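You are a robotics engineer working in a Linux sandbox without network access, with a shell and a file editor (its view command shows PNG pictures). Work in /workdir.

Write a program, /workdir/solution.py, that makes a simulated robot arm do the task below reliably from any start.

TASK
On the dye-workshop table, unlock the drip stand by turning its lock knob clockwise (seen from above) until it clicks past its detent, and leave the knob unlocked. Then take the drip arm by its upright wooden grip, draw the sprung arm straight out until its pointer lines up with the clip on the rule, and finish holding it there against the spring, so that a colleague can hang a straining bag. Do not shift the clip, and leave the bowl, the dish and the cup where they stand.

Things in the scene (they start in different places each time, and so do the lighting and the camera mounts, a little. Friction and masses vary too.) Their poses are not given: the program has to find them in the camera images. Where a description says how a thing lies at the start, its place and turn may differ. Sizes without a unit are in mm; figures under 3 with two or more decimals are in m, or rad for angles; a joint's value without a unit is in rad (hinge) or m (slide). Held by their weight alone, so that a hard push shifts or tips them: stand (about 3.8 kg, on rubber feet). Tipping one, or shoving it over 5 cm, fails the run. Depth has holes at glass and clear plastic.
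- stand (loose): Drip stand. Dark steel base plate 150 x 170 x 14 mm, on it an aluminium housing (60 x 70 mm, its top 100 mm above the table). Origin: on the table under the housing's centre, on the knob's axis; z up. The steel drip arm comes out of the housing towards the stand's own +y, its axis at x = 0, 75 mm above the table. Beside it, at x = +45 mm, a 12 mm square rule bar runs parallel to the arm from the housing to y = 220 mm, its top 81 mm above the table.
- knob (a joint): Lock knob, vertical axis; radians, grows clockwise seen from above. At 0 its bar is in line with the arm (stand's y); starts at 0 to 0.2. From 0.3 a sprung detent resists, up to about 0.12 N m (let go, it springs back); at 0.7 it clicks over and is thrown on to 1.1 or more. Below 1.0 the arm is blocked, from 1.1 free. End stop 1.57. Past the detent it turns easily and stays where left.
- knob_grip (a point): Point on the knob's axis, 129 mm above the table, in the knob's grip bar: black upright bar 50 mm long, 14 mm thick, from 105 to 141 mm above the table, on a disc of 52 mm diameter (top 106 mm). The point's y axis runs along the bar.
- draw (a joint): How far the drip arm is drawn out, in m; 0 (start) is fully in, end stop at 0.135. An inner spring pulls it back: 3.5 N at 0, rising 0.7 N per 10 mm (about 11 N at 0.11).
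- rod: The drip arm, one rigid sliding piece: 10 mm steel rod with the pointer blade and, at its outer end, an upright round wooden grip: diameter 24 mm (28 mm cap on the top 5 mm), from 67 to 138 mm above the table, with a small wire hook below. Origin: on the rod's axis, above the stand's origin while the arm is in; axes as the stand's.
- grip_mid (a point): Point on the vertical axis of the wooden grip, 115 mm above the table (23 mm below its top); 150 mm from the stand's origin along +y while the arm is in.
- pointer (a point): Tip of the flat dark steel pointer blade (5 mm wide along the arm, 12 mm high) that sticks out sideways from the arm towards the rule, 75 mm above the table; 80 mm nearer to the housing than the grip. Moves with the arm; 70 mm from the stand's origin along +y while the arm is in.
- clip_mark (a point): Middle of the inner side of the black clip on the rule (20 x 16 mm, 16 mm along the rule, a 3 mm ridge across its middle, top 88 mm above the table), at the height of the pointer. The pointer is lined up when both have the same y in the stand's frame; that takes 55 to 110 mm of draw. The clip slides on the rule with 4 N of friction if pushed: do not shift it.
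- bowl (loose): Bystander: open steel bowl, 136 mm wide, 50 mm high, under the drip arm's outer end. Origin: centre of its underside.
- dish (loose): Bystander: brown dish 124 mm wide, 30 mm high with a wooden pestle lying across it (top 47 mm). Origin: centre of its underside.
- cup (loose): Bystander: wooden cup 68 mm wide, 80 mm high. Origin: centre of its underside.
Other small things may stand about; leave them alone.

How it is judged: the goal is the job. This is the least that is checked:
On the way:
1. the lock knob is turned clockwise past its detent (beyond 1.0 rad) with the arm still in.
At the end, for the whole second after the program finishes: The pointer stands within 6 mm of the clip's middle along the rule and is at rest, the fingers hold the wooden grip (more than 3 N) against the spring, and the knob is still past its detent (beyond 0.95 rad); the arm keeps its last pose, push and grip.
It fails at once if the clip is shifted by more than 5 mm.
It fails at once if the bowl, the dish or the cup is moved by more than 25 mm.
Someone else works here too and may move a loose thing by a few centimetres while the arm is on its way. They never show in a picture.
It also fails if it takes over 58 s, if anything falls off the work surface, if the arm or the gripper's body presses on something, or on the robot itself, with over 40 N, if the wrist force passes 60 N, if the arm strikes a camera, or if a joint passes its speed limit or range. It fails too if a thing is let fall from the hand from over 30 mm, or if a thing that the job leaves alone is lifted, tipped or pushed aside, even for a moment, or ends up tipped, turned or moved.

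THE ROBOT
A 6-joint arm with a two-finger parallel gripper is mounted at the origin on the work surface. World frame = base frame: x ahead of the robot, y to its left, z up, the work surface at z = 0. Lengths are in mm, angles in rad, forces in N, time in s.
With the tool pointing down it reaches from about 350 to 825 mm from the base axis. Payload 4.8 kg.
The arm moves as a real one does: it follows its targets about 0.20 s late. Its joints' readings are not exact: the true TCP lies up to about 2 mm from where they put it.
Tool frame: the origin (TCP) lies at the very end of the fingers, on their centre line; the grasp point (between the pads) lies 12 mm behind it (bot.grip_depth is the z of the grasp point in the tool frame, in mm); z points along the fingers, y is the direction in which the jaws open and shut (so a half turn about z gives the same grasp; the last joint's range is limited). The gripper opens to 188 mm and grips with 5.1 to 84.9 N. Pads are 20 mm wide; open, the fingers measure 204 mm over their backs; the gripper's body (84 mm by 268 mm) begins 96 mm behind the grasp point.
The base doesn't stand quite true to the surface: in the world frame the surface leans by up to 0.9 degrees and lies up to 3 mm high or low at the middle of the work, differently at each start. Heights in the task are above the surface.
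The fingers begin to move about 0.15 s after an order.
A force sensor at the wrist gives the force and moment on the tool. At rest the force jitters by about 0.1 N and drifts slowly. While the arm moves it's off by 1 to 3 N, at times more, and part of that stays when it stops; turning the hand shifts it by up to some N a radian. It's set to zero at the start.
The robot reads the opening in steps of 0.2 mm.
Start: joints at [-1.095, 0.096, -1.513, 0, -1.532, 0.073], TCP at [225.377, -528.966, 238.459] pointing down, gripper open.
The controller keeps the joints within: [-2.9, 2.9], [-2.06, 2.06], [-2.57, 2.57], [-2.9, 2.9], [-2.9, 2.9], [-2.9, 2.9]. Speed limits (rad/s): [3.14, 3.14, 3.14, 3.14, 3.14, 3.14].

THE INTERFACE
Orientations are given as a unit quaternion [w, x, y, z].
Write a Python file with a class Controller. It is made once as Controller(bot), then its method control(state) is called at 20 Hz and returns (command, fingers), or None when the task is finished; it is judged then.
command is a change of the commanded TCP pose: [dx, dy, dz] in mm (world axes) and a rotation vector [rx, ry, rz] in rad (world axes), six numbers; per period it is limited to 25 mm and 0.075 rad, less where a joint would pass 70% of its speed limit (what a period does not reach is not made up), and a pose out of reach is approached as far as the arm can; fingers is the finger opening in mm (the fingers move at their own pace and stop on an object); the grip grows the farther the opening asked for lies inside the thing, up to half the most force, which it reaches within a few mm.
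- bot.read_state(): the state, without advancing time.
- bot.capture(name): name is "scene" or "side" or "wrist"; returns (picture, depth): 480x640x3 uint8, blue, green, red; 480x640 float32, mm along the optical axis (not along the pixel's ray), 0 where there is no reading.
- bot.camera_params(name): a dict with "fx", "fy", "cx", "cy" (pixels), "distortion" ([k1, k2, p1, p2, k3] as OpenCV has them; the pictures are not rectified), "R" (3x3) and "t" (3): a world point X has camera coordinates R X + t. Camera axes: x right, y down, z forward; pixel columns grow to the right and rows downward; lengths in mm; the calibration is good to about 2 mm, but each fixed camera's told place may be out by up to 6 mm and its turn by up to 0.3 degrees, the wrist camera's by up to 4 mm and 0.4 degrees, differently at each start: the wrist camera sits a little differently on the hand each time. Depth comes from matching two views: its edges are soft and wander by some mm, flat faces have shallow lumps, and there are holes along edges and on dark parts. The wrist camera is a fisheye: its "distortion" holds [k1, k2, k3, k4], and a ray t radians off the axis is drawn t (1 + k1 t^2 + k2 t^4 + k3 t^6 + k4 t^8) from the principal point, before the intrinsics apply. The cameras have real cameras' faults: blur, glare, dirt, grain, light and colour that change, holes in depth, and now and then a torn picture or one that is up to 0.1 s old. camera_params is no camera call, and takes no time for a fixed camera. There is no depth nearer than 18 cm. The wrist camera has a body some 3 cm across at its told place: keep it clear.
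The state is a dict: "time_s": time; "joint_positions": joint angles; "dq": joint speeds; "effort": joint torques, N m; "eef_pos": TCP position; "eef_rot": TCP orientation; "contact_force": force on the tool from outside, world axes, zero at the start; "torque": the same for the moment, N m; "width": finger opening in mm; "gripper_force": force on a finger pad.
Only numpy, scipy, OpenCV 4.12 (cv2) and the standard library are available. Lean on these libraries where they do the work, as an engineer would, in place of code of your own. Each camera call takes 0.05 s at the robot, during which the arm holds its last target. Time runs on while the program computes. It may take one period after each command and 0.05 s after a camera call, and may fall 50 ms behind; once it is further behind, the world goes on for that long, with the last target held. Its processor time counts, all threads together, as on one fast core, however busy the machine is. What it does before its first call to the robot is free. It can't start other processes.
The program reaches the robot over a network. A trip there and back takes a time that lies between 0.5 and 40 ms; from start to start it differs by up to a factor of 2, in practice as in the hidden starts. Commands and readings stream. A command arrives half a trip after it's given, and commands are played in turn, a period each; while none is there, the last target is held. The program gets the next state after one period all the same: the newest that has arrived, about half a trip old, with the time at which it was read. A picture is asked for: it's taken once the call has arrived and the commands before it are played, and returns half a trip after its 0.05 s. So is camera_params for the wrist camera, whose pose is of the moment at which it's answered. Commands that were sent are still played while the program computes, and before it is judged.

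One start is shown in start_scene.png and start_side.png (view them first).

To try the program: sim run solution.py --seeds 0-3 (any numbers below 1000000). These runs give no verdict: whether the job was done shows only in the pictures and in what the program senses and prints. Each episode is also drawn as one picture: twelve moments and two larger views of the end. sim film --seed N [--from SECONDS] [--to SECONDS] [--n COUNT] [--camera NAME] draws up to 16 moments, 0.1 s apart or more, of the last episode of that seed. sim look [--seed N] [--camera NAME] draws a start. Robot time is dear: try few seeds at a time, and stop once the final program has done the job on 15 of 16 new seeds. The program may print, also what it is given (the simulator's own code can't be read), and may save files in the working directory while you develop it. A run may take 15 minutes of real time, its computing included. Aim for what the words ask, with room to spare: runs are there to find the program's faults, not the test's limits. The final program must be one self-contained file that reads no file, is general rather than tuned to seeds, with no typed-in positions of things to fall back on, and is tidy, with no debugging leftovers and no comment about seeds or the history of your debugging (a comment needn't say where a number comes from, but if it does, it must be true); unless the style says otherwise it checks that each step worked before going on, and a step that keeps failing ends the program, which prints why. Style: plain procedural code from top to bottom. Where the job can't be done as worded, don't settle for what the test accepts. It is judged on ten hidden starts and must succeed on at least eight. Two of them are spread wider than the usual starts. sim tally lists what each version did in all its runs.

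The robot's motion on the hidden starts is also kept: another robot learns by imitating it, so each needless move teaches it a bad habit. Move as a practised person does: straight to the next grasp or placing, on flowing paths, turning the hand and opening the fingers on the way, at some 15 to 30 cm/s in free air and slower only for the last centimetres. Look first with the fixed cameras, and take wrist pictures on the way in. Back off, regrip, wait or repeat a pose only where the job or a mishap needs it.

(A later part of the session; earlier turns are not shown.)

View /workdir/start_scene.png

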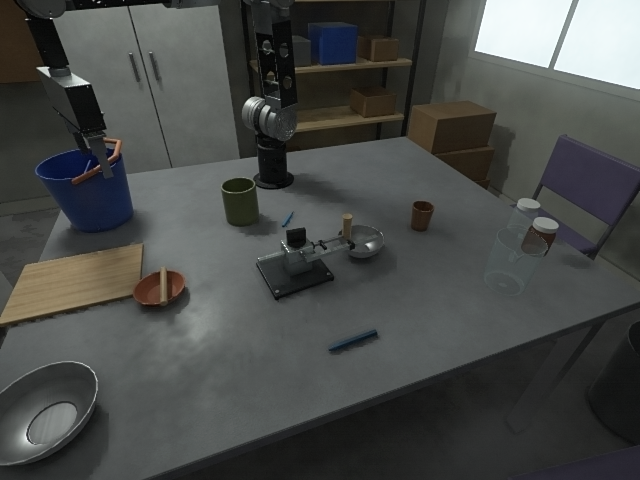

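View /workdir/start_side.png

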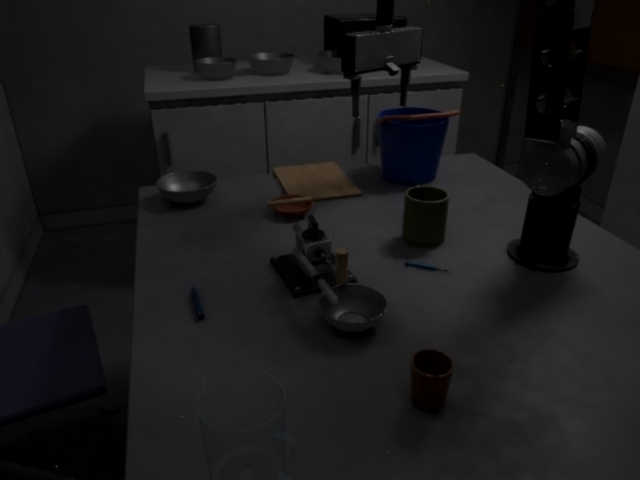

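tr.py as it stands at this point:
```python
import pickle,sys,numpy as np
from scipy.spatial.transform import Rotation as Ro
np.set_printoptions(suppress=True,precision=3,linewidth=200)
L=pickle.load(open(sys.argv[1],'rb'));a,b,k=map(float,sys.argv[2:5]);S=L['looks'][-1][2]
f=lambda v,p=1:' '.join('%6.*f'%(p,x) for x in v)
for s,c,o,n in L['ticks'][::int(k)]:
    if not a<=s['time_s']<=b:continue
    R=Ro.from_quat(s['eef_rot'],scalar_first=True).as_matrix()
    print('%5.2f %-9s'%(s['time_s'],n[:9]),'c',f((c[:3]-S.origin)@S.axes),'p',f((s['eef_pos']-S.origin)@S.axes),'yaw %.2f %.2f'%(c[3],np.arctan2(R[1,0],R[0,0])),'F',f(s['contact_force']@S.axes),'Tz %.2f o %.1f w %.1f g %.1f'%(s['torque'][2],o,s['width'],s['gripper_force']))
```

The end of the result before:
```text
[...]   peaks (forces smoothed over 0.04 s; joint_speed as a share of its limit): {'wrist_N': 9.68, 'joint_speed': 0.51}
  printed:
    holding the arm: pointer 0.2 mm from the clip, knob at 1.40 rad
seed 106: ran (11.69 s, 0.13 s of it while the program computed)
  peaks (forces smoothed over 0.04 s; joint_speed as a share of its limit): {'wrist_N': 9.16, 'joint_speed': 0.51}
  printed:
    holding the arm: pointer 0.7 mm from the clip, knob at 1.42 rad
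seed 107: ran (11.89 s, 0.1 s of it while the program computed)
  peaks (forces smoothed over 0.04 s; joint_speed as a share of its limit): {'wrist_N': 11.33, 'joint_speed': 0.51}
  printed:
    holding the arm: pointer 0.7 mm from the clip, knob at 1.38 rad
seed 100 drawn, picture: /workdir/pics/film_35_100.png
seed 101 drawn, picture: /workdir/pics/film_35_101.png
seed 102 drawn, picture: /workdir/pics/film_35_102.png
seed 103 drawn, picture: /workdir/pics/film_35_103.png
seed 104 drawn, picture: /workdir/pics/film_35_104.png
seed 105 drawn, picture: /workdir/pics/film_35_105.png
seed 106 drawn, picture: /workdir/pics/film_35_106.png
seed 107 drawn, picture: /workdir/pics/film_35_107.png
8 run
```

```bash
cd /workdir; sim run solution.py --seeds 108-115 | grep -v drawn; python3 - <<'E'
import cv2,glob,numpy as np
o=[];q=[]
for s in range(100,116):
    im=cv2.imread(sorted(glob.glob('pics/film_*_%d.png'%s))[-1])
    c=cv2.resize(im[855:945,255:415],None,fx=3,fy=3,interpolation=cv2.INTER_CUBIC);c=cv2.normalize(c,None,0,255,cv2.NORM_MINMAX);cv2.putText(c,str(s),(5,20),0,.7,(0,255,0),2);o.append(c)
    a=im[0:225,0:300].astype('f4');b=im[450:675,900:1200].astype('f4')
    q.append(np.hstack([cv2.normalize(x[50:180,30:270],None,0,255,cv2.NORM_MINMAX) for x in(a,b)]).astype('u1'))
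cv2.imwrite('a.png',np.vstack([np.hstack(o[i:i+4]) for i in range(0,16,4)]))
cv2.imwrite('b.png',cv2.resize(np.vstack([np.hstack(q[i:i+2]) for i in range(0,16,2)]),None,fx=1.8,fy=1.8))
E
sim tally | tail -20
```

View /workdir/a.png

View /workdir/b.png

```text
seed 108: ran (11.37 s, 0.13 s of it while the program computed)
  peaks (forces smoothed over 0.04 s; joint_speed as a share of its limit): {'wrist_N': 8.42, 'joint_speed': 0.5}
  printed:
    holding the arm: pointer 1.1 mm from the clip, knob at 1.43 rad
seed 109: ran (11.85 s, 0.13 s of it while the program computed)
  peaks (forces smoothed over 0.04 s; joint_speed as a share of its limit): {'wrist_N': 10.74, 'joint_speed': 0.51}
  printed:
    holding the arm: pointer 1.5 mm from the clip, knob at 1.39 rad
seed 110: ran (12.05 s, 0.13 s of it while the program computed)
  peaks (forces smoothed over 0.04 s; joint_speed as a share of its limit): {'wrist_N': 11.36, 'joint_speed': 0.52}
  printed:
    holding the arm: pointer 0.7 mm from the clip, knob at 1.44 rad
seed 111: ran (11.79 s, 0.12 s of it while the program computed)
  peaks (forces smoothed over 0.04 s; joint_speed as a share of its limit): {'wrist_N': 11.58, 'joint_speed': 0.51}
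  printed:
    holding the arm: pointer 0.1 mm from the clip, knob at 1.41 rad
seed 112: ran (11.98 s, 0.12 s of it while the program computed)
  peaks (forces smoothed over 0.04 s; joint_speed as a share of its limit): {'wrist_N': 8.44, 'joint_speed': 0.51}
  printed:
    holding the arm: pointer 0.3 mm from the clip, knob at 1.43 rad
seed 113: ran (11.13 s, 0.12 s of it while the program computed)
  peaks (forces smoothed over 0.04 s; joint_speed as a share of its limit): {'wrist_N': 10.19, 'joint_speed': 0.51}
  printed:
    holding the arm: pointer 0.2 mm from the clip, knob at 1.41 rad
seed 114: ran (13.24 s, 0.09 s of it while the program computed)
  peaks (forces smoothed over 0.04 s; joint_speed as a share of its limit): {'wrist_N': 13.29, 'joint_speed': 0.51}
  printed:
    holding the arm: pointer 0.2 mm from the clip, knob at 1.45 rad
seed 115: ran (11.62 s, 0.12 s of it while the program computed)
  peaks (forces smoothed over 0.04 s; joint_speed as a share of its limit): {'wrist_N': 11.27, 'joint_speed': 0.49}
  printed:
    holding the arm: pointer 0.6 mm from the clip, knob at 1.43 rad
8 run
version 1, probe.py: 6 runs, on seeds 0-5; peak wrist force 2 N, highest fall 0 mm, largest shift of a thing to be left alone 0 mm
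version 2, probe2.py: 3 runs, on seeds 0-2; peak wrist force 5 N, highest fall 0 mm, largest shift of a thing to be left alone 0 mm
version 3, dev.py: 1 runs, on seeds 0; peak wrist force 10 N, highest fall 0 mm, largest shift of a thing to be left alone 0 mm
version 4, dev.py: 3 runs, on seeds 1-3; peak wrist force 11 N, highest fall 0 mm, largest shift of a thing to be left alone 0 mm
version 5, dev.py: 6 runs, on seeds 10-15; peak wrist force 14 N, highest fall 0 mm, largest shift of a thing to be left alone 1 mm
version 6, dev.py: 5 runs, on seeds 15-19; peak wrist force 11 N, highest fall 0 mm, largest shift of a thing to be left alone 1 mm
version 7, inj1.py: 1 runs, on seeds 14; peak wrist force 10 N, highest fall 0 mm, largest shift of a thing to be left alone 0 mm
version 8, inj2.py: 1 runs, on seeds 3; peak wrist force 27 N, highest fall 0 mm, largest shift of a thing to be left alone 5 mm
version 9, inj2.py: 1 runs, on seeds 3; peak wrist force 11 N, highest fall 0 mm, largest shift of a thing to be left alone 0 mm
version 10, solution.py as it stands: 16 runs, on seeds 100-115; peak wrist force 13 N, highest fall 0 mm, largest shift of a thing to be left alone 18 mm
```

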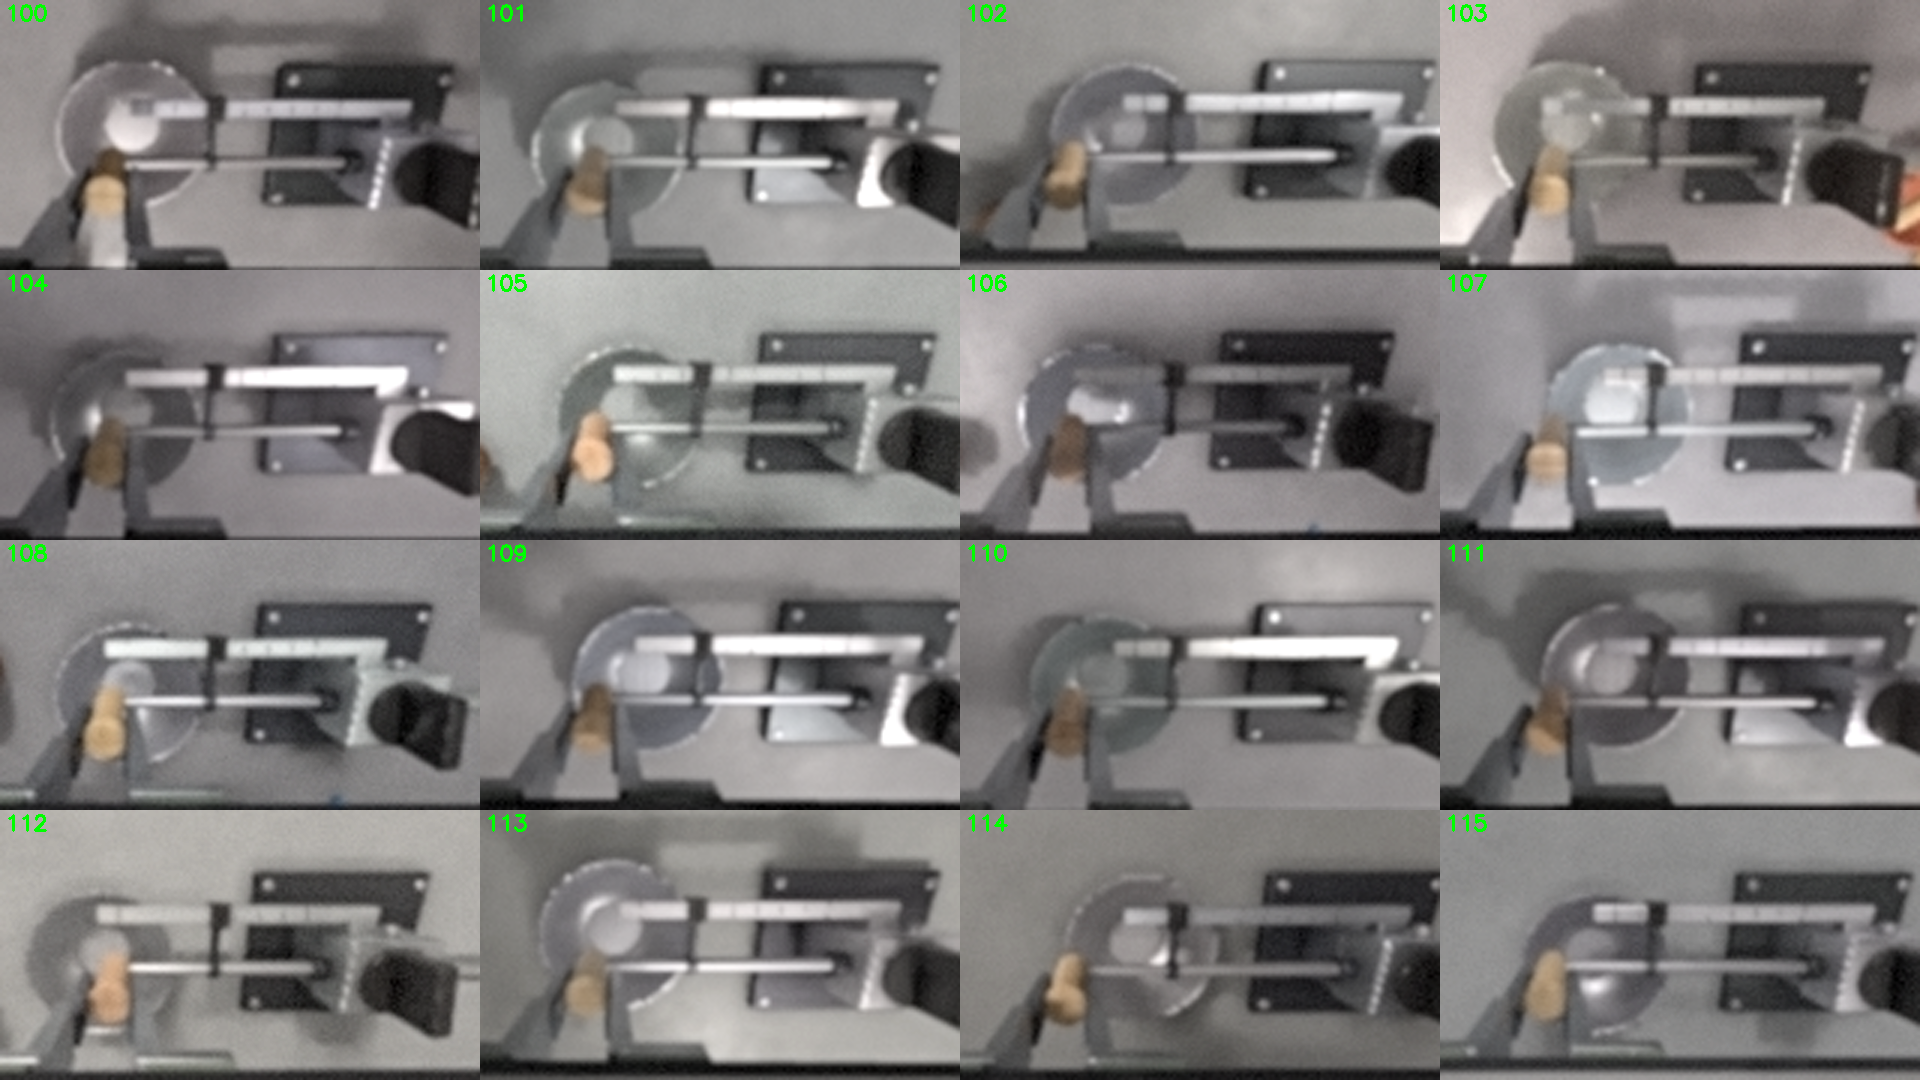

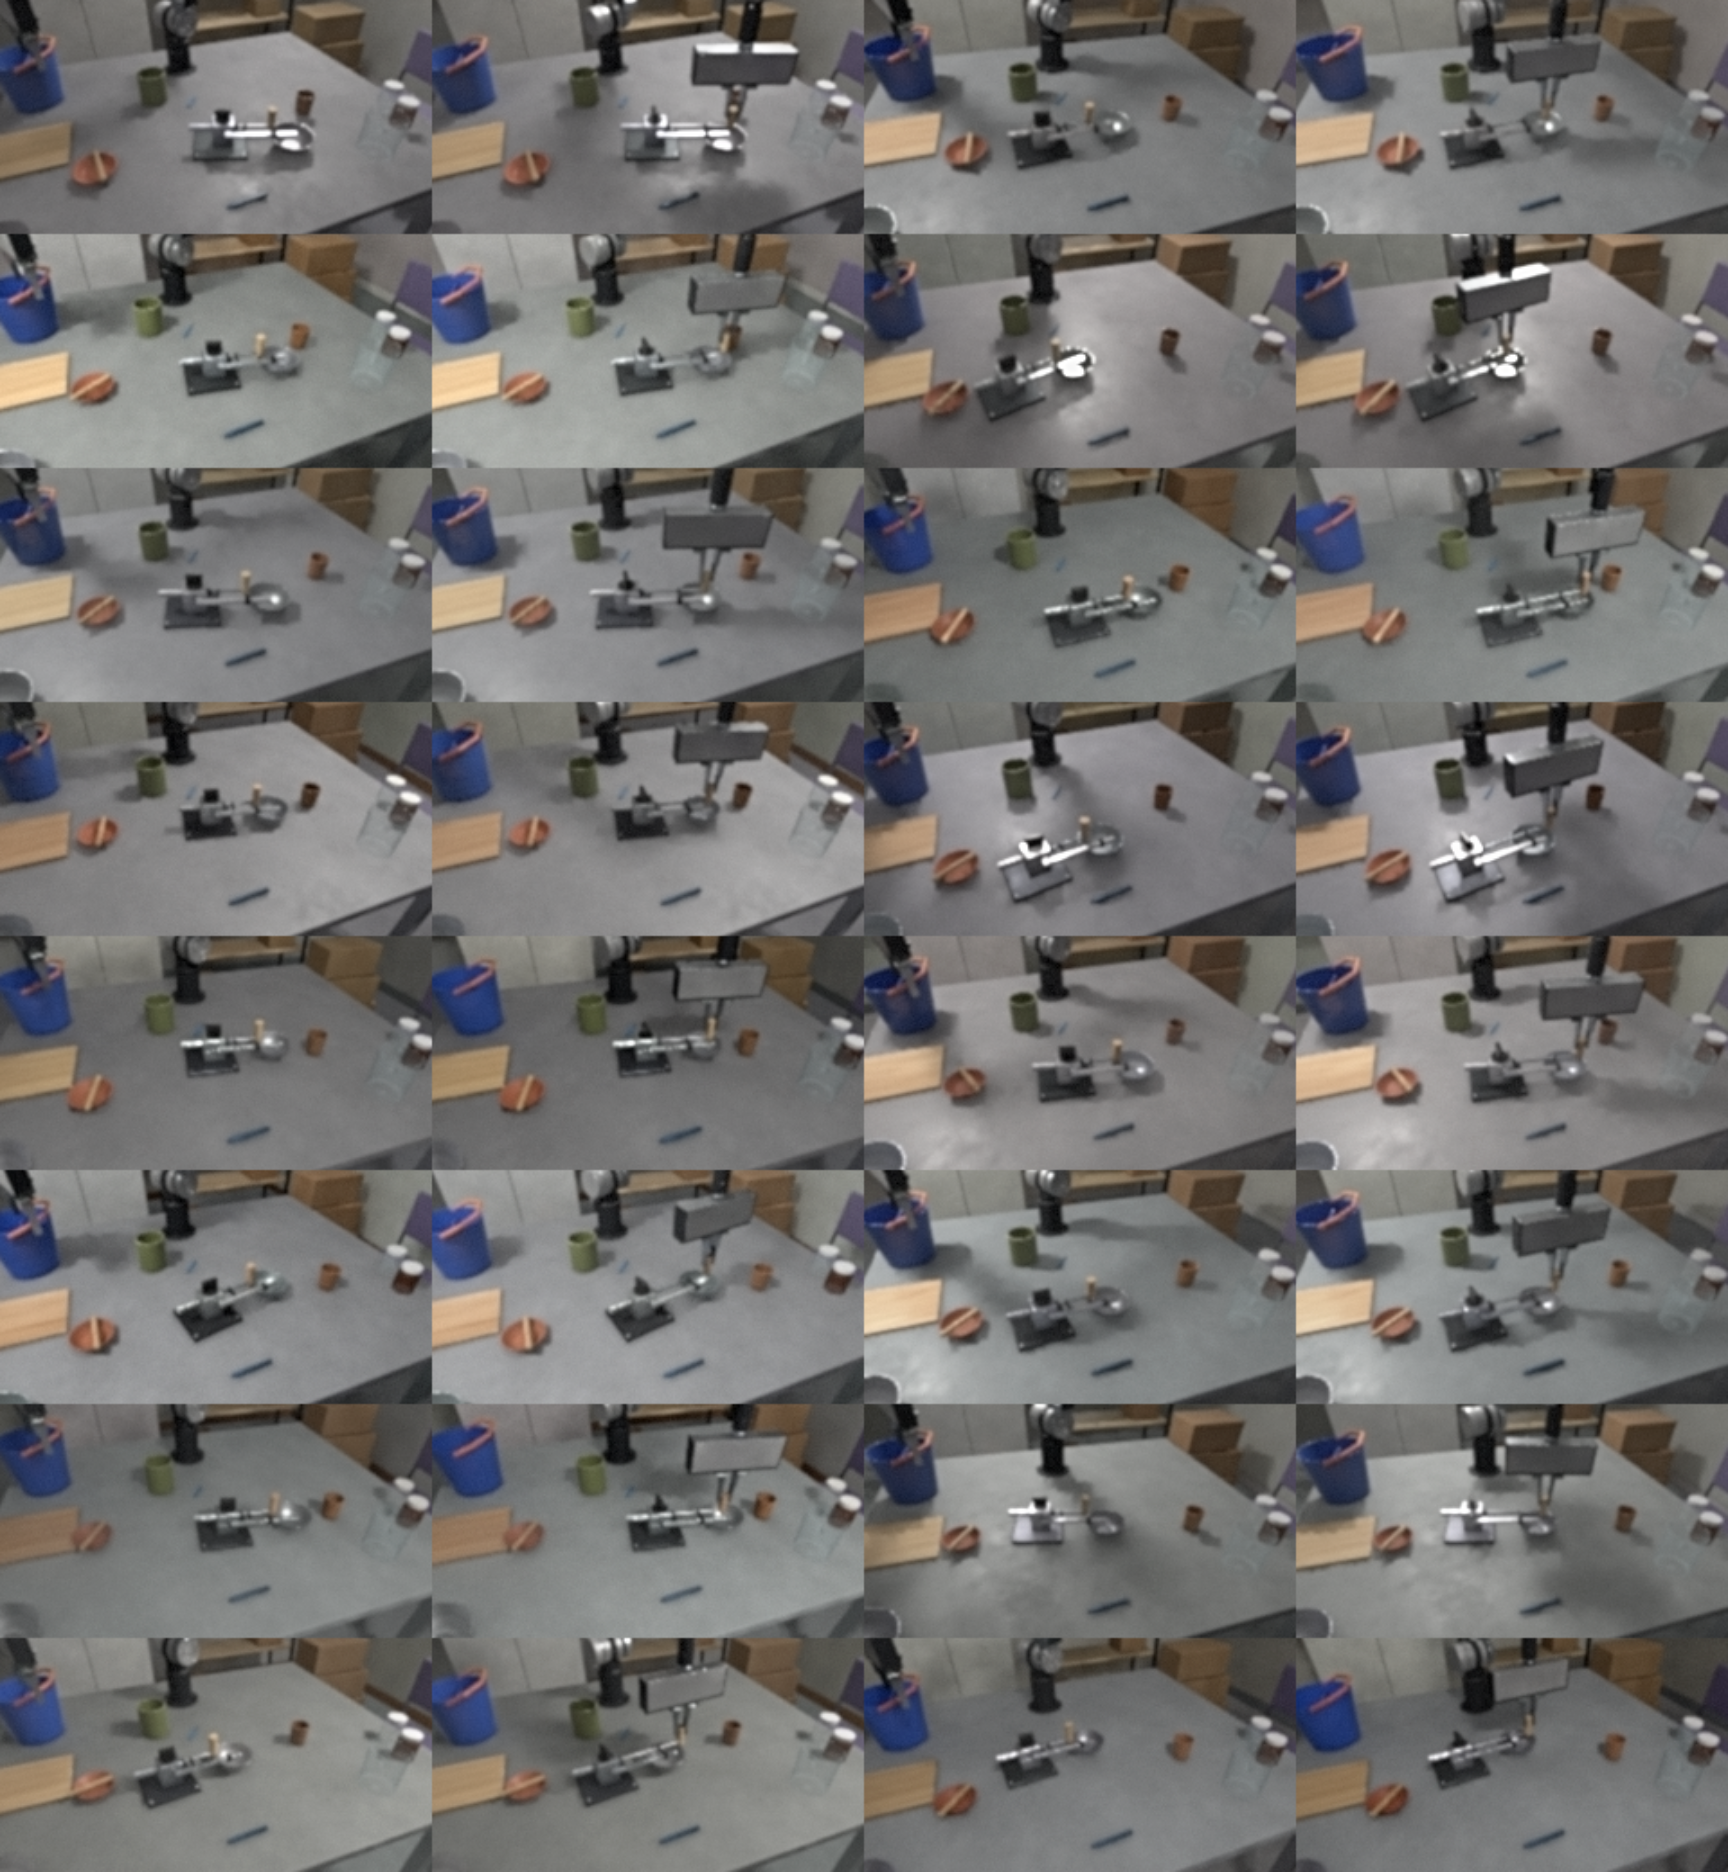

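```bash
cd /workdir; rm -f data/r_*; cat solution.py devtail.py > dev.py; sim run dev.py --seeds 114; sim tally | tail -2; python3 tr.py data/r_*.pkl 7.8 14 1 | cut -c1-130
```

```text
seed 114: ran (13.23 s, 0.11 s of it while the program computed)
  peaks (forces smoothed over 0.04 s; joint_speed as a share of its limit): {'wrist_N': 13.41, 'joint_speed': 0.51}
  printed:
    fixed [ 552.8 -160.3  133.7] 0.141
    look t2.25 z234 True [ 553.3 -160.1  125.1] yaw 0.106 knob 0.05 clip 179.5 ptr None kin  [-1.7 -0.9] cpu 0.064
    look t2.93 z196 True [ 550.9 -163.8  124.6] yaw 0.094 knob 0.08 clip 180.5 ptr None kin  [-1.9 -0.9] cpu 0.061
    look t3.37 z162 True [ 550.9 -164.1  124.7] yaw 0.090 knob 0.06 clip 179.5 ptr None kin  [-1.8 -0.9] cpu 0.070
    look t7.10 z175 True [ 549.4 -166.2  125.2] yaw 0.097 knob 1.41 clip 181.0 ptr None kin  [-1.9 -0.9] cpu 0.079
    look t7.53 z154 True [ 549.3 -165.7  124.2] yaw 0.098 knob 1.41 clip 180.0 ptr None kin  [-1.8 -0.9] cpu 0.058
    look t10.37 z98 True [ 546.  -151.5  125.7] yaw 0.103 knob 1.41 clip 181.0 ptr 166.7 kin 181.8 [-1.8 -0.9] cpu 0.081
    look t10.50 z98 True [ 546.3 -151.7  125.8] yaw 0.104 knob 1.41 clip 181.0 ptr 166.8 kin 167.6 [-1.8 -0.9] cpu 0.080
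    look t10.63 z98 True [ 546.2 -151.8  125.7] yaw 0.104 knob 1.41 clip 181.5 ptr 167.1 kin 167.9 [-1.8 -0.9] cpu 0.084
    look t11.77 z98 True [ 545.6 -151.8  125.7] yaw 0.101 knob 1.41 clip 181.5 ptr 181.5 kin 182.0 [-1.8 -0.9] cpu 0.081
    holding the arm: pointer 0.0 mm from the clip, knob at 1.41 rad
    data/r_553_-161.pkl end t 11.7667
    {'reach_over_knob': 3.8, 'line_up': 5.7, 'grasp': 1.9, 'turn_knob': 8.9, 'slide': 10.1, 'draw_to_clip': 2.1, '': 0.0} w 25.4 gf 42.5 F [  1.7 -11.7   0.1]
    slide Fz -7.8 3.2 q6 -1.83
seed 114 drawn, picture: /workdir/pics/film_44_114.png
1 run
version 10, solution.py as it stands: 16 runs, on seeds 100-115; peak wrist force 13 N, highest fall 0 mm, largest shift of a thing to be left alone 18 mm
version 11, dev.py: 1 runs, on seeds 114; peak wrist force 13 N, highest fall 0 mm, largest shift of a thing to be left alone 16 mm
 7.82 grasp     c    2.8  135.9  103.5 p    3.6  135.6  127.4 yaw 0.10 0.10 F   -0.3    1.1   -1.1 Tz -0.02 o 54.0 w 54.1 g 0.0
 7.87 grasp     c    2.8  135.9  103.0 p    3.4  135.5  122.1 yaw 0.10 0.10 F   -0.7    1.5   -1.9 Tz -0.02 o 54.0 w 54.1 g 0.0
 7.92 grasp     c    2.8  135.9  103.0 p    3.1  135.3  117.0 yaw 0.10 0.10 F   -0.4    1.9   -2.3 Tz -0.03 o 54.0 w 54.1 g 0.0
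 7.97 grasp     c    2.8  135.9  103.0 p    2.8  135.2  112.6 yaw 0.10 0.10 F   -0.9    1.7   -2.5 Tz -0.02 o 18.0 w 54.1 g 0.0
 8.02 grasp     c    2.8  135.9  103.0 p    2.6  135.1  109.3 yaw 0.10 0.10 F   -1.0    1.6   -2.6 Tz -0.03 o 18.0 w 54.1 g 0.0
 8.07 grasp     c    2.8  135.9  103.0 p    2.6  134.9  107.1 yaw 0.10 0.10 F   -0.6    1.4   -2.2 Tz -0.03 o 18.0 w 54.1 g 0.0
 8.12 grasp     c    2.8  135.9  103.0 p    2.6  134.8  105.7 yaw 0.10 0.10 F   -0.5    1.9   -1.8 Tz -0.04 o 18.0 w 54.1 g 0.0
 8.17 grasp     c    2.8  135.9  103.0 p    2.6  134.6  104.8 yaw 0.10 0.10 F   -0.7    1.7   -1.8 Tz -0.02 o 18.0 w 52.2 g 0.0
 8.22 grasp     c    2.8  135.9  103.0 p    2.7  134.5  104.2 yaw 0.10 0.10 F   -0.9    1.6   -1.8 Tz -0.02 o 18.0 w 44.3 g 0.0
 8.27 grasp     c    2.8  135.9  103.0 p    2.7  134.4  103.9 yaw 0.10 0.10 F   -0.7    1.9   -2.2 Tz -0.03 o 18.0 w 33.5 g 0.0
 8.32 slide     c    2.8  136.0  103.2 p    2.7  136.6  103.7 yaw 0.10 0.10 F   -0.7   -1.7   -2.7 Tz -0.03 o 18.0 w 25.8 g 42.5
 8.37 slide     c    2.8  136.4  103.6 p    2.7  136.5  103.7 yaw 0.10 0.10 F   -0.9    6.4    0.0 Tz -0.01 o 18.0 w 25.4 g 42.5
 8.42 slide     c    2.8  137.2  104.2 p    2.7  136.6  103.6 yaw 0.10 0.10 F   -1.4    1.1   -0.6 Tz -0.03 o 18.0 w 25.4 g 42.5
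 8.47 slide     c    2.8  138.6  104.9 p    2.7  136.5  103.7 yaw 0.10 0.10 F   -0.9    3.4   -0.2 Tz -0.04 o 18.0 w 25.4 g 42.4
 8.52 slide     c    2.8  140.7  105.4 p    2.7  136.5  103.6 yaw 0.10 0.10 F   -1.3    2.5   -0.5 Tz -0.01 o 18.0 w 25.4 g 42.5
 8.57 slide     c    2.8  143.6  105.9 p    2.7  136.5  103.6 yaw 0.10 0.10 F   -1.0    2.1   -0.6 Tz -0.04 o 18.0 w 25.4 g 42.4
 8.62 slide     c    2.8  147.4  106.1 p    2.7  136.5  103.7 yaw 0.10 0.10 F   -1.1    1.5   -0.6 Tz -0.04 o 18.0 w 25.4 g 42.4
 8.67 slide     c    2.8  152.1  106.2 p    2.7  136.5  103.7 yaw 0.10 0.10 F   -1.3    1.4   -0.8 Tz -0.02 o 18.0 w 25.4 g 42.4
 8.72 slide     c    2.8  157.7  106.4 p    2.7  136.5  103.7 yaw 0.10 0.10 F   -1.1    1.6   -0.9 Tz -0.01 o 18.0 w 25.4 g 42.5
 8.77 slide     c    2.9  164.1  106.5 p    2.7  136.6  103.6 yaw 0.10 0.10 F   -1.2   -0.7   -0.8 Tz 0.00 o 18.0 w 25.4 g 42.5
 8.82 slide     c    2.9  171.3  106.6 p    2.6  137.0  103.6 yaw 0.10 0.10 F   -0.8   -2.7   -1.8 Tz -0.04 o 18.0 w 25.4 g 42.5
 8.87 slide     c    2.9  178.2  106.7 p    2.6  140.4  103.6 yaw 0.10 0.10 F   -0.7   -4.7   -2.5 Tz -0.04 o 18.0 w 25.4 g 42.5
 8.92 slide     c    2.9  184.5  106.7 p    2.5  145.6  103.6 yaw 0.10 0.10 F   -0.5   -3.6   -3.5 Tz -0.02 o 18.0 w 25.4 g 42.5
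 8.97 slide     c    2.9  190.6  106.7 p    2.5  151.1  103.7 yaw 0.10 0.10 F   -0.3   -4.2   -4.9 Tz -0.03 o 18.0 w 25.4 g 42.5
 9.02 slide     c    3.0  196.5  106.6 p    2.4  157.3  103.7 yaw 0.10 0.10 F   -0.3   -3.9   -5.7 Tz -0.03 o 18.0 w 25.4 g 42.4
 9.07 slide     c    3.0  202.5  106.5 p    2.4  163.5  103.8 yaw 0.10 0.10 F   -1.1   -5.3   -6.5 Tz -0.02 o 18.0 w 25.4 g 42.5
 9.12 slide     c    3.0  208.5  106.3 p    2.4  169.7  103.7 yaw 0.10 0.10 F   -0.8   -4.6   -6.5 Tz -0.03 o 18.0 w 25.4 g 42.5
 9.17 slide     c    3.0  214.5  106.2 p    2.3  175.8  103.7 yaw 0.10 0.10 F   -0.7   -5.1   -6.7 Tz -0.04 o 18.0 w 25.4 g 42.5
 9.22 slide     c    3.0  220.5  106.1 p    2.3  181.8  103.7 yaw 0.10 0.10 F   -0.4   -5.9   -6.7 Tz -0.03 o 18.0 w 25.4 g 42.5
 9.27 slide     c    3.1  226.4  105.9 p    2.2  187.7  103.7 yaw 0.10 0.10 F   -1.0   -6.0   -6.4 Tz -0.04 o 18.0 w 25.4 g 42.5
 9.32 slide     c    3.1  231.9  105.8 p    2.1  193.6  103.7 yaw 0.10 0.10 F   -1.0   -6.8   -5.5 Tz -0.03 o 18.0 w 25.4 g 42.5
 9.37 slide     c    3.1  237.0  105.8 p    2.1  199.5  103.7 yaw 0.10 0.10 F    0.0   -7.3   -5.4 Tz -0.01 o 18.0 w 25.4 g 42.5
 9.42 slide     c    3.1  241.4  105.7 p    2.1  205.3  103.6 yaw 0.10 0.10 F   -0.0   -7.3   -5.7 Tz -0.03 o 18.0 w 25.4 g 42.5
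 9.47 slide     c    3.1  245.2  105.6 p    2.0  211.1  103.7 yaw 0.10 0.10 F   -0.2   -7.6   -6.0 Tz -0.02 o 18.0 w 25.4 g 42.5
 9.52 slide     c    3.1  248.2  105.4 p    2.0  216.6  103.7 yaw 0.10 0.10 F   -0.2   -8.4   -7.5 Tz -0.02 o 18.0 w 25.4 g 42.5
 9.57 slide     c    3.1  250.6  105.2 p    2.0  221.9  103.7 yaw 0.10 0.10 F   -0.0   -8.0   -7.6 Tz -0.02 o 18.0 w 25.4 g 42.5
 9.62 slide     c    3.2  252.2  105.0 p    1.9  226.7  103.7 yaw 0.10 0.10 F    0.4   -8.4   -8.5 Tz -0.02 o 18.0 w 25.4 g 42.5
 9.67 slide     c    3.2  253.3  104.7 p    1.9  231.0  103.7 yaw 0.10 0.10 F    0.4   -9.2   -8.2 Tz -0.01 o 18.0 w 25.4 g 42.5
 9.72 slide     c    3.2  253.9  104.5 p    1.9  234.8  103.7 yaw 0.10 0.10 F    1.4   -8.8   -8.6 Tz -0.02 o 18.0 w 25.4 g 42.5
 9.77 slide     c    3.2  254.3  104.2 p    1.5  237.9  103.7 yaw 0.10 0.10 F    0.8   -8.8   -8.5 Tz -0.03 o 18.0 w 25.4 g 42.5
 9.82 slide     c    3.2  254.6  103.9 p    0.5  240.4  103.8 yaw 0.10 0.10 F    0.9   -8.5  -10.0 Tz -0.01 o 18.0 w 25.4 g 42.5
 9.87 slide     c    3.2  254.9  103.6 p   -0.7  242.2  103.7 yaw 0.10 0.10 F    0.5   -8.3   -9.4 Tz 0.09 o 18.0 w 25.4 g 42.5
 9.92 slide     c    3.2  255.1  103.4 p   -1.6  243.6  103.7 yaw 0.10 0.10 F   -0.7   -8.4   -8.5 Tz 0.09 o 18.0 w 25.4 g 42.5
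 9.97 slide     c    3.2  255.3  103.2 p   -1.5  244.8  103.7 yaw 0.10 0.10 F   -0.1   -8.1   -8.0 Tz 0.06 o 18.0 w 25.4 g 42.5
10.02 slide     c    3.2  255.4  103.0 p   -1.4  245.6  103.6 yaw 0.10 0.10 F   -0.2   -7.7   -6.6 Tz 0.04 o 18.0 w 25.4 g 42.5
10.07 slide     c    3.2  255.5  102.9 p   -1.3  246.3  103.6 yaw 0.10 0.10 F   -0.5   -8.0   -5.6 Tz 0.04 o 18.0 w 25.4 g 42.5
10.12 slide     c    3.2  255.5  102.9 p   -1.2  246.7  103.6 yaw 0.10 0.10 F   -0.6   -8.1   -4.8 Tz 0.03 o 18.0 w 25.4 g 42.5
10.17 slide     c    3.2  255.6  102.9 p   -1.1  247.1  103.5 yaw 0.10 0.10 F   -0.9   -8.5   -4.3 Tz 0.03 o 18.0 w 25.4 g 42.5
10.22 slide     c    3.2  255.6  102.9 p   -1.1  247.3  103.5 yaw 0.10 0.10 F   -1.0   -8.9   -3.8 Tz 0.03 o 18.0 w 25.4 g 42.5
10.27 slide     c    3.2  255.7  102.9 p   -1.0  247.5  103.5 yaw 0.10 0.10 F   -1.1   -8.6   -3.5 Tz 0.04 o 18.0 w 25.4 g 42.5
10.32 slide     c    3.2  255.7  102.9 p   -1.0  247.6  103.4 yaw 0.10 0.10 F   -1.3   -8.7   -3.3 Tz 0.03 o 18.0 w 25.4 g 42.5
10.37 draw_to_c c    3.2  255.7  102.9 p   -1.0  247.7  103.4 yaw 0.10 0.10 F   -1.4   -8.8   -3.3 Tz 0.03 o 18.0 w 25.4 g 42.5
10.50 draw_to_c c    3.2  255.7  102.9 p   -1.0  247.8  103.4 yaw 0.10 0.10 F   -1.8   -8.9   -2.9 Tz 0.05 o 18.0 w 25.4 g 42.5
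10.63 slide     c    3.2  255.9  102.9 p   -1.0  247.9  103.4 yaw 0.10 0.10 F   -1.9   -9.1   -2.9 Tz 0.03 o 18.0 w 25.4 g 42.5
10.77 slide     c    3.2  256.6  103.0 p   -1.0  247.9  103.4 yaw 0.10 0.10 F   -2.0   -9.0   -2.9 Tz 0.04 o 18.0 w 25.4 g 42.5
10.82 slide     c    3.2  258.0  103.0 p   -1.0  247.9  103.4 yaw 0.10 0.10 F   -1.9   -9.0   -2.9 Tz 0.06 o 18.0 w 25.4 g 42.5
10.87 slide     c    3.2  259.9  103.0 p   -1.0  248.0  103.4 yaw 0.10 0.10 F   -2.0   -8.9   -2.9 Tz 0.04 o 18.0 w 25.4 g 42.5
10.92 slide     c    3.2  261.8  103.1 p   -1.0  248.2  103.4 yaw 0.10 0.10 F   -1.6   -8.9   -2.7 Tz 0.04 o 18.0 w 25.4 g 42.5
10.97 slide     c    3.2  263.7  103.1 p   -1.0  248.6  103.4 yaw 0.10 0.10 F   -1.3   -8.9   -2.5 Tz 0.05 o 18.0 w 25.4 g 42.5
11.02 slide     c    3.1  265.7  103.2 p   -1.1  249.4  103.4 yaw 0.10 0.10 F   -0.9   -9.1   -1.9 Tz 0.06 o 18.0 w 25.4 g 42.5
11.07 slide     c    3.1  267.5  103.4 p   -1.1  250.5  103.3 yaw 0.10 0.10 F   -0.7   -9.4   -1.2 Tz 0.06 o 18.0 w 25.4 g 42.5
11.12 slide     c    3.1  268.8  103.5 p   -1.1  251.9  103.3 yaw 0.10 0.10 F   -0.5   -9.5   -0.3 Tz 0.05 o 18.0 w 25.4 g 42.5
11.17 slide     c    3.1  269.6  103.7 p   -1.1  253.4  103.2 yaw 0.10 0.10 F   -0.2   -8.9   -0.1 Tz 0.04 o 18.0 w 25.4 g 42.5
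11.22 slide     c    3.1  269.9  103.9 p   -1.2  255.0  103.1 yaw 0.10 0.10 F    0.1   -9.0    0.1 Tz 0.04 o 18.0 w 25.4 g 42.5
11.27 slide     c    3.1  270.0  104.1 p   -1.2  256.5  103.0 yaw 0.10 0.10 F    0.8   -9.1    0.9 Tz 0.04 o 18.0 w 25.4 g 42.4
11.32 slide     c    3.1  270.2  104.3 p   -1.3  257.8  102.9 yaw 0.10 0.10 F    1.2   -8.7    0.6 Tz 0.04 o 18.0 w 25.4 g 42.4
11.37 slide     c    3.1  270.3  104.5 p   -1.3  258.9  103.0 yaw 0.10 0.10 F    0.9   -9.0    0.1 Tz 0.04 o 18.0 w 25.4 g 42.5
11.42 slide     c    3.1  270.5  104.7 p   -1.3  259.8  103.1 yaw 0.10 0.10 F    0.2   -9.7    0.0 Tz 0.05 o 18.0 w 25.4 g 42.5
11.47 slide     c    3.1  270.6  104.9 p   -1.3  260.4  103.2 yaw 0.10 0.10 F   -0.0   -9.8   -0.3 Tz 0.05 o 18.0 w 25.4 g 42.5
11.52 slide     c    3.1  270.6  105.0 p   -1.2  260.9  103.2 yaw 0.10 0.10 F   -0.2   -9.8   -0.6 Tz 0.03 o 18.0 w 25.4 g 42.5
11.57 slide     c    3.1  270.7  105.1 p   -1.2  261.2  103.3 yaw 0.10 0.10 F    0.2   -9.7   -1.2 Tz 0.04 o 18.0 w 25.4 g 42.5
11.62 slide     c    3.1  270.7  105.3 p   -1.2  261.5  103.3 yaw 0.10 0.10 F    0.1   -9.9   -1.4 Tz 0.05 o 18.0 w 25.4 g 42.5
11.67 slide     c    3.1  270.7  105.4 p   -1.2  261.7  103.3 yaw 0.10 0.10 F   -0.3   -9.9   -1.7 Tz 0.04 o 18.0 w 25.4 g 42.5
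11.72 draw_to_c c    3.1  270.7  105.4 p   -1.2  261.8  103.3 yaw 0.10 0.10 F   -0.2  -10.1   -2.0 Tz 0.05 o 18.0 w 25.4 g 42.5
11.77           c    3.1  270.7  105.4 p   -1.2  262.0  103.3 yaw 0.10 0.10 F   -0.2  -10.0   -2.2 Tz 0.05 o 18.0 w 25.4 g 42.5
```

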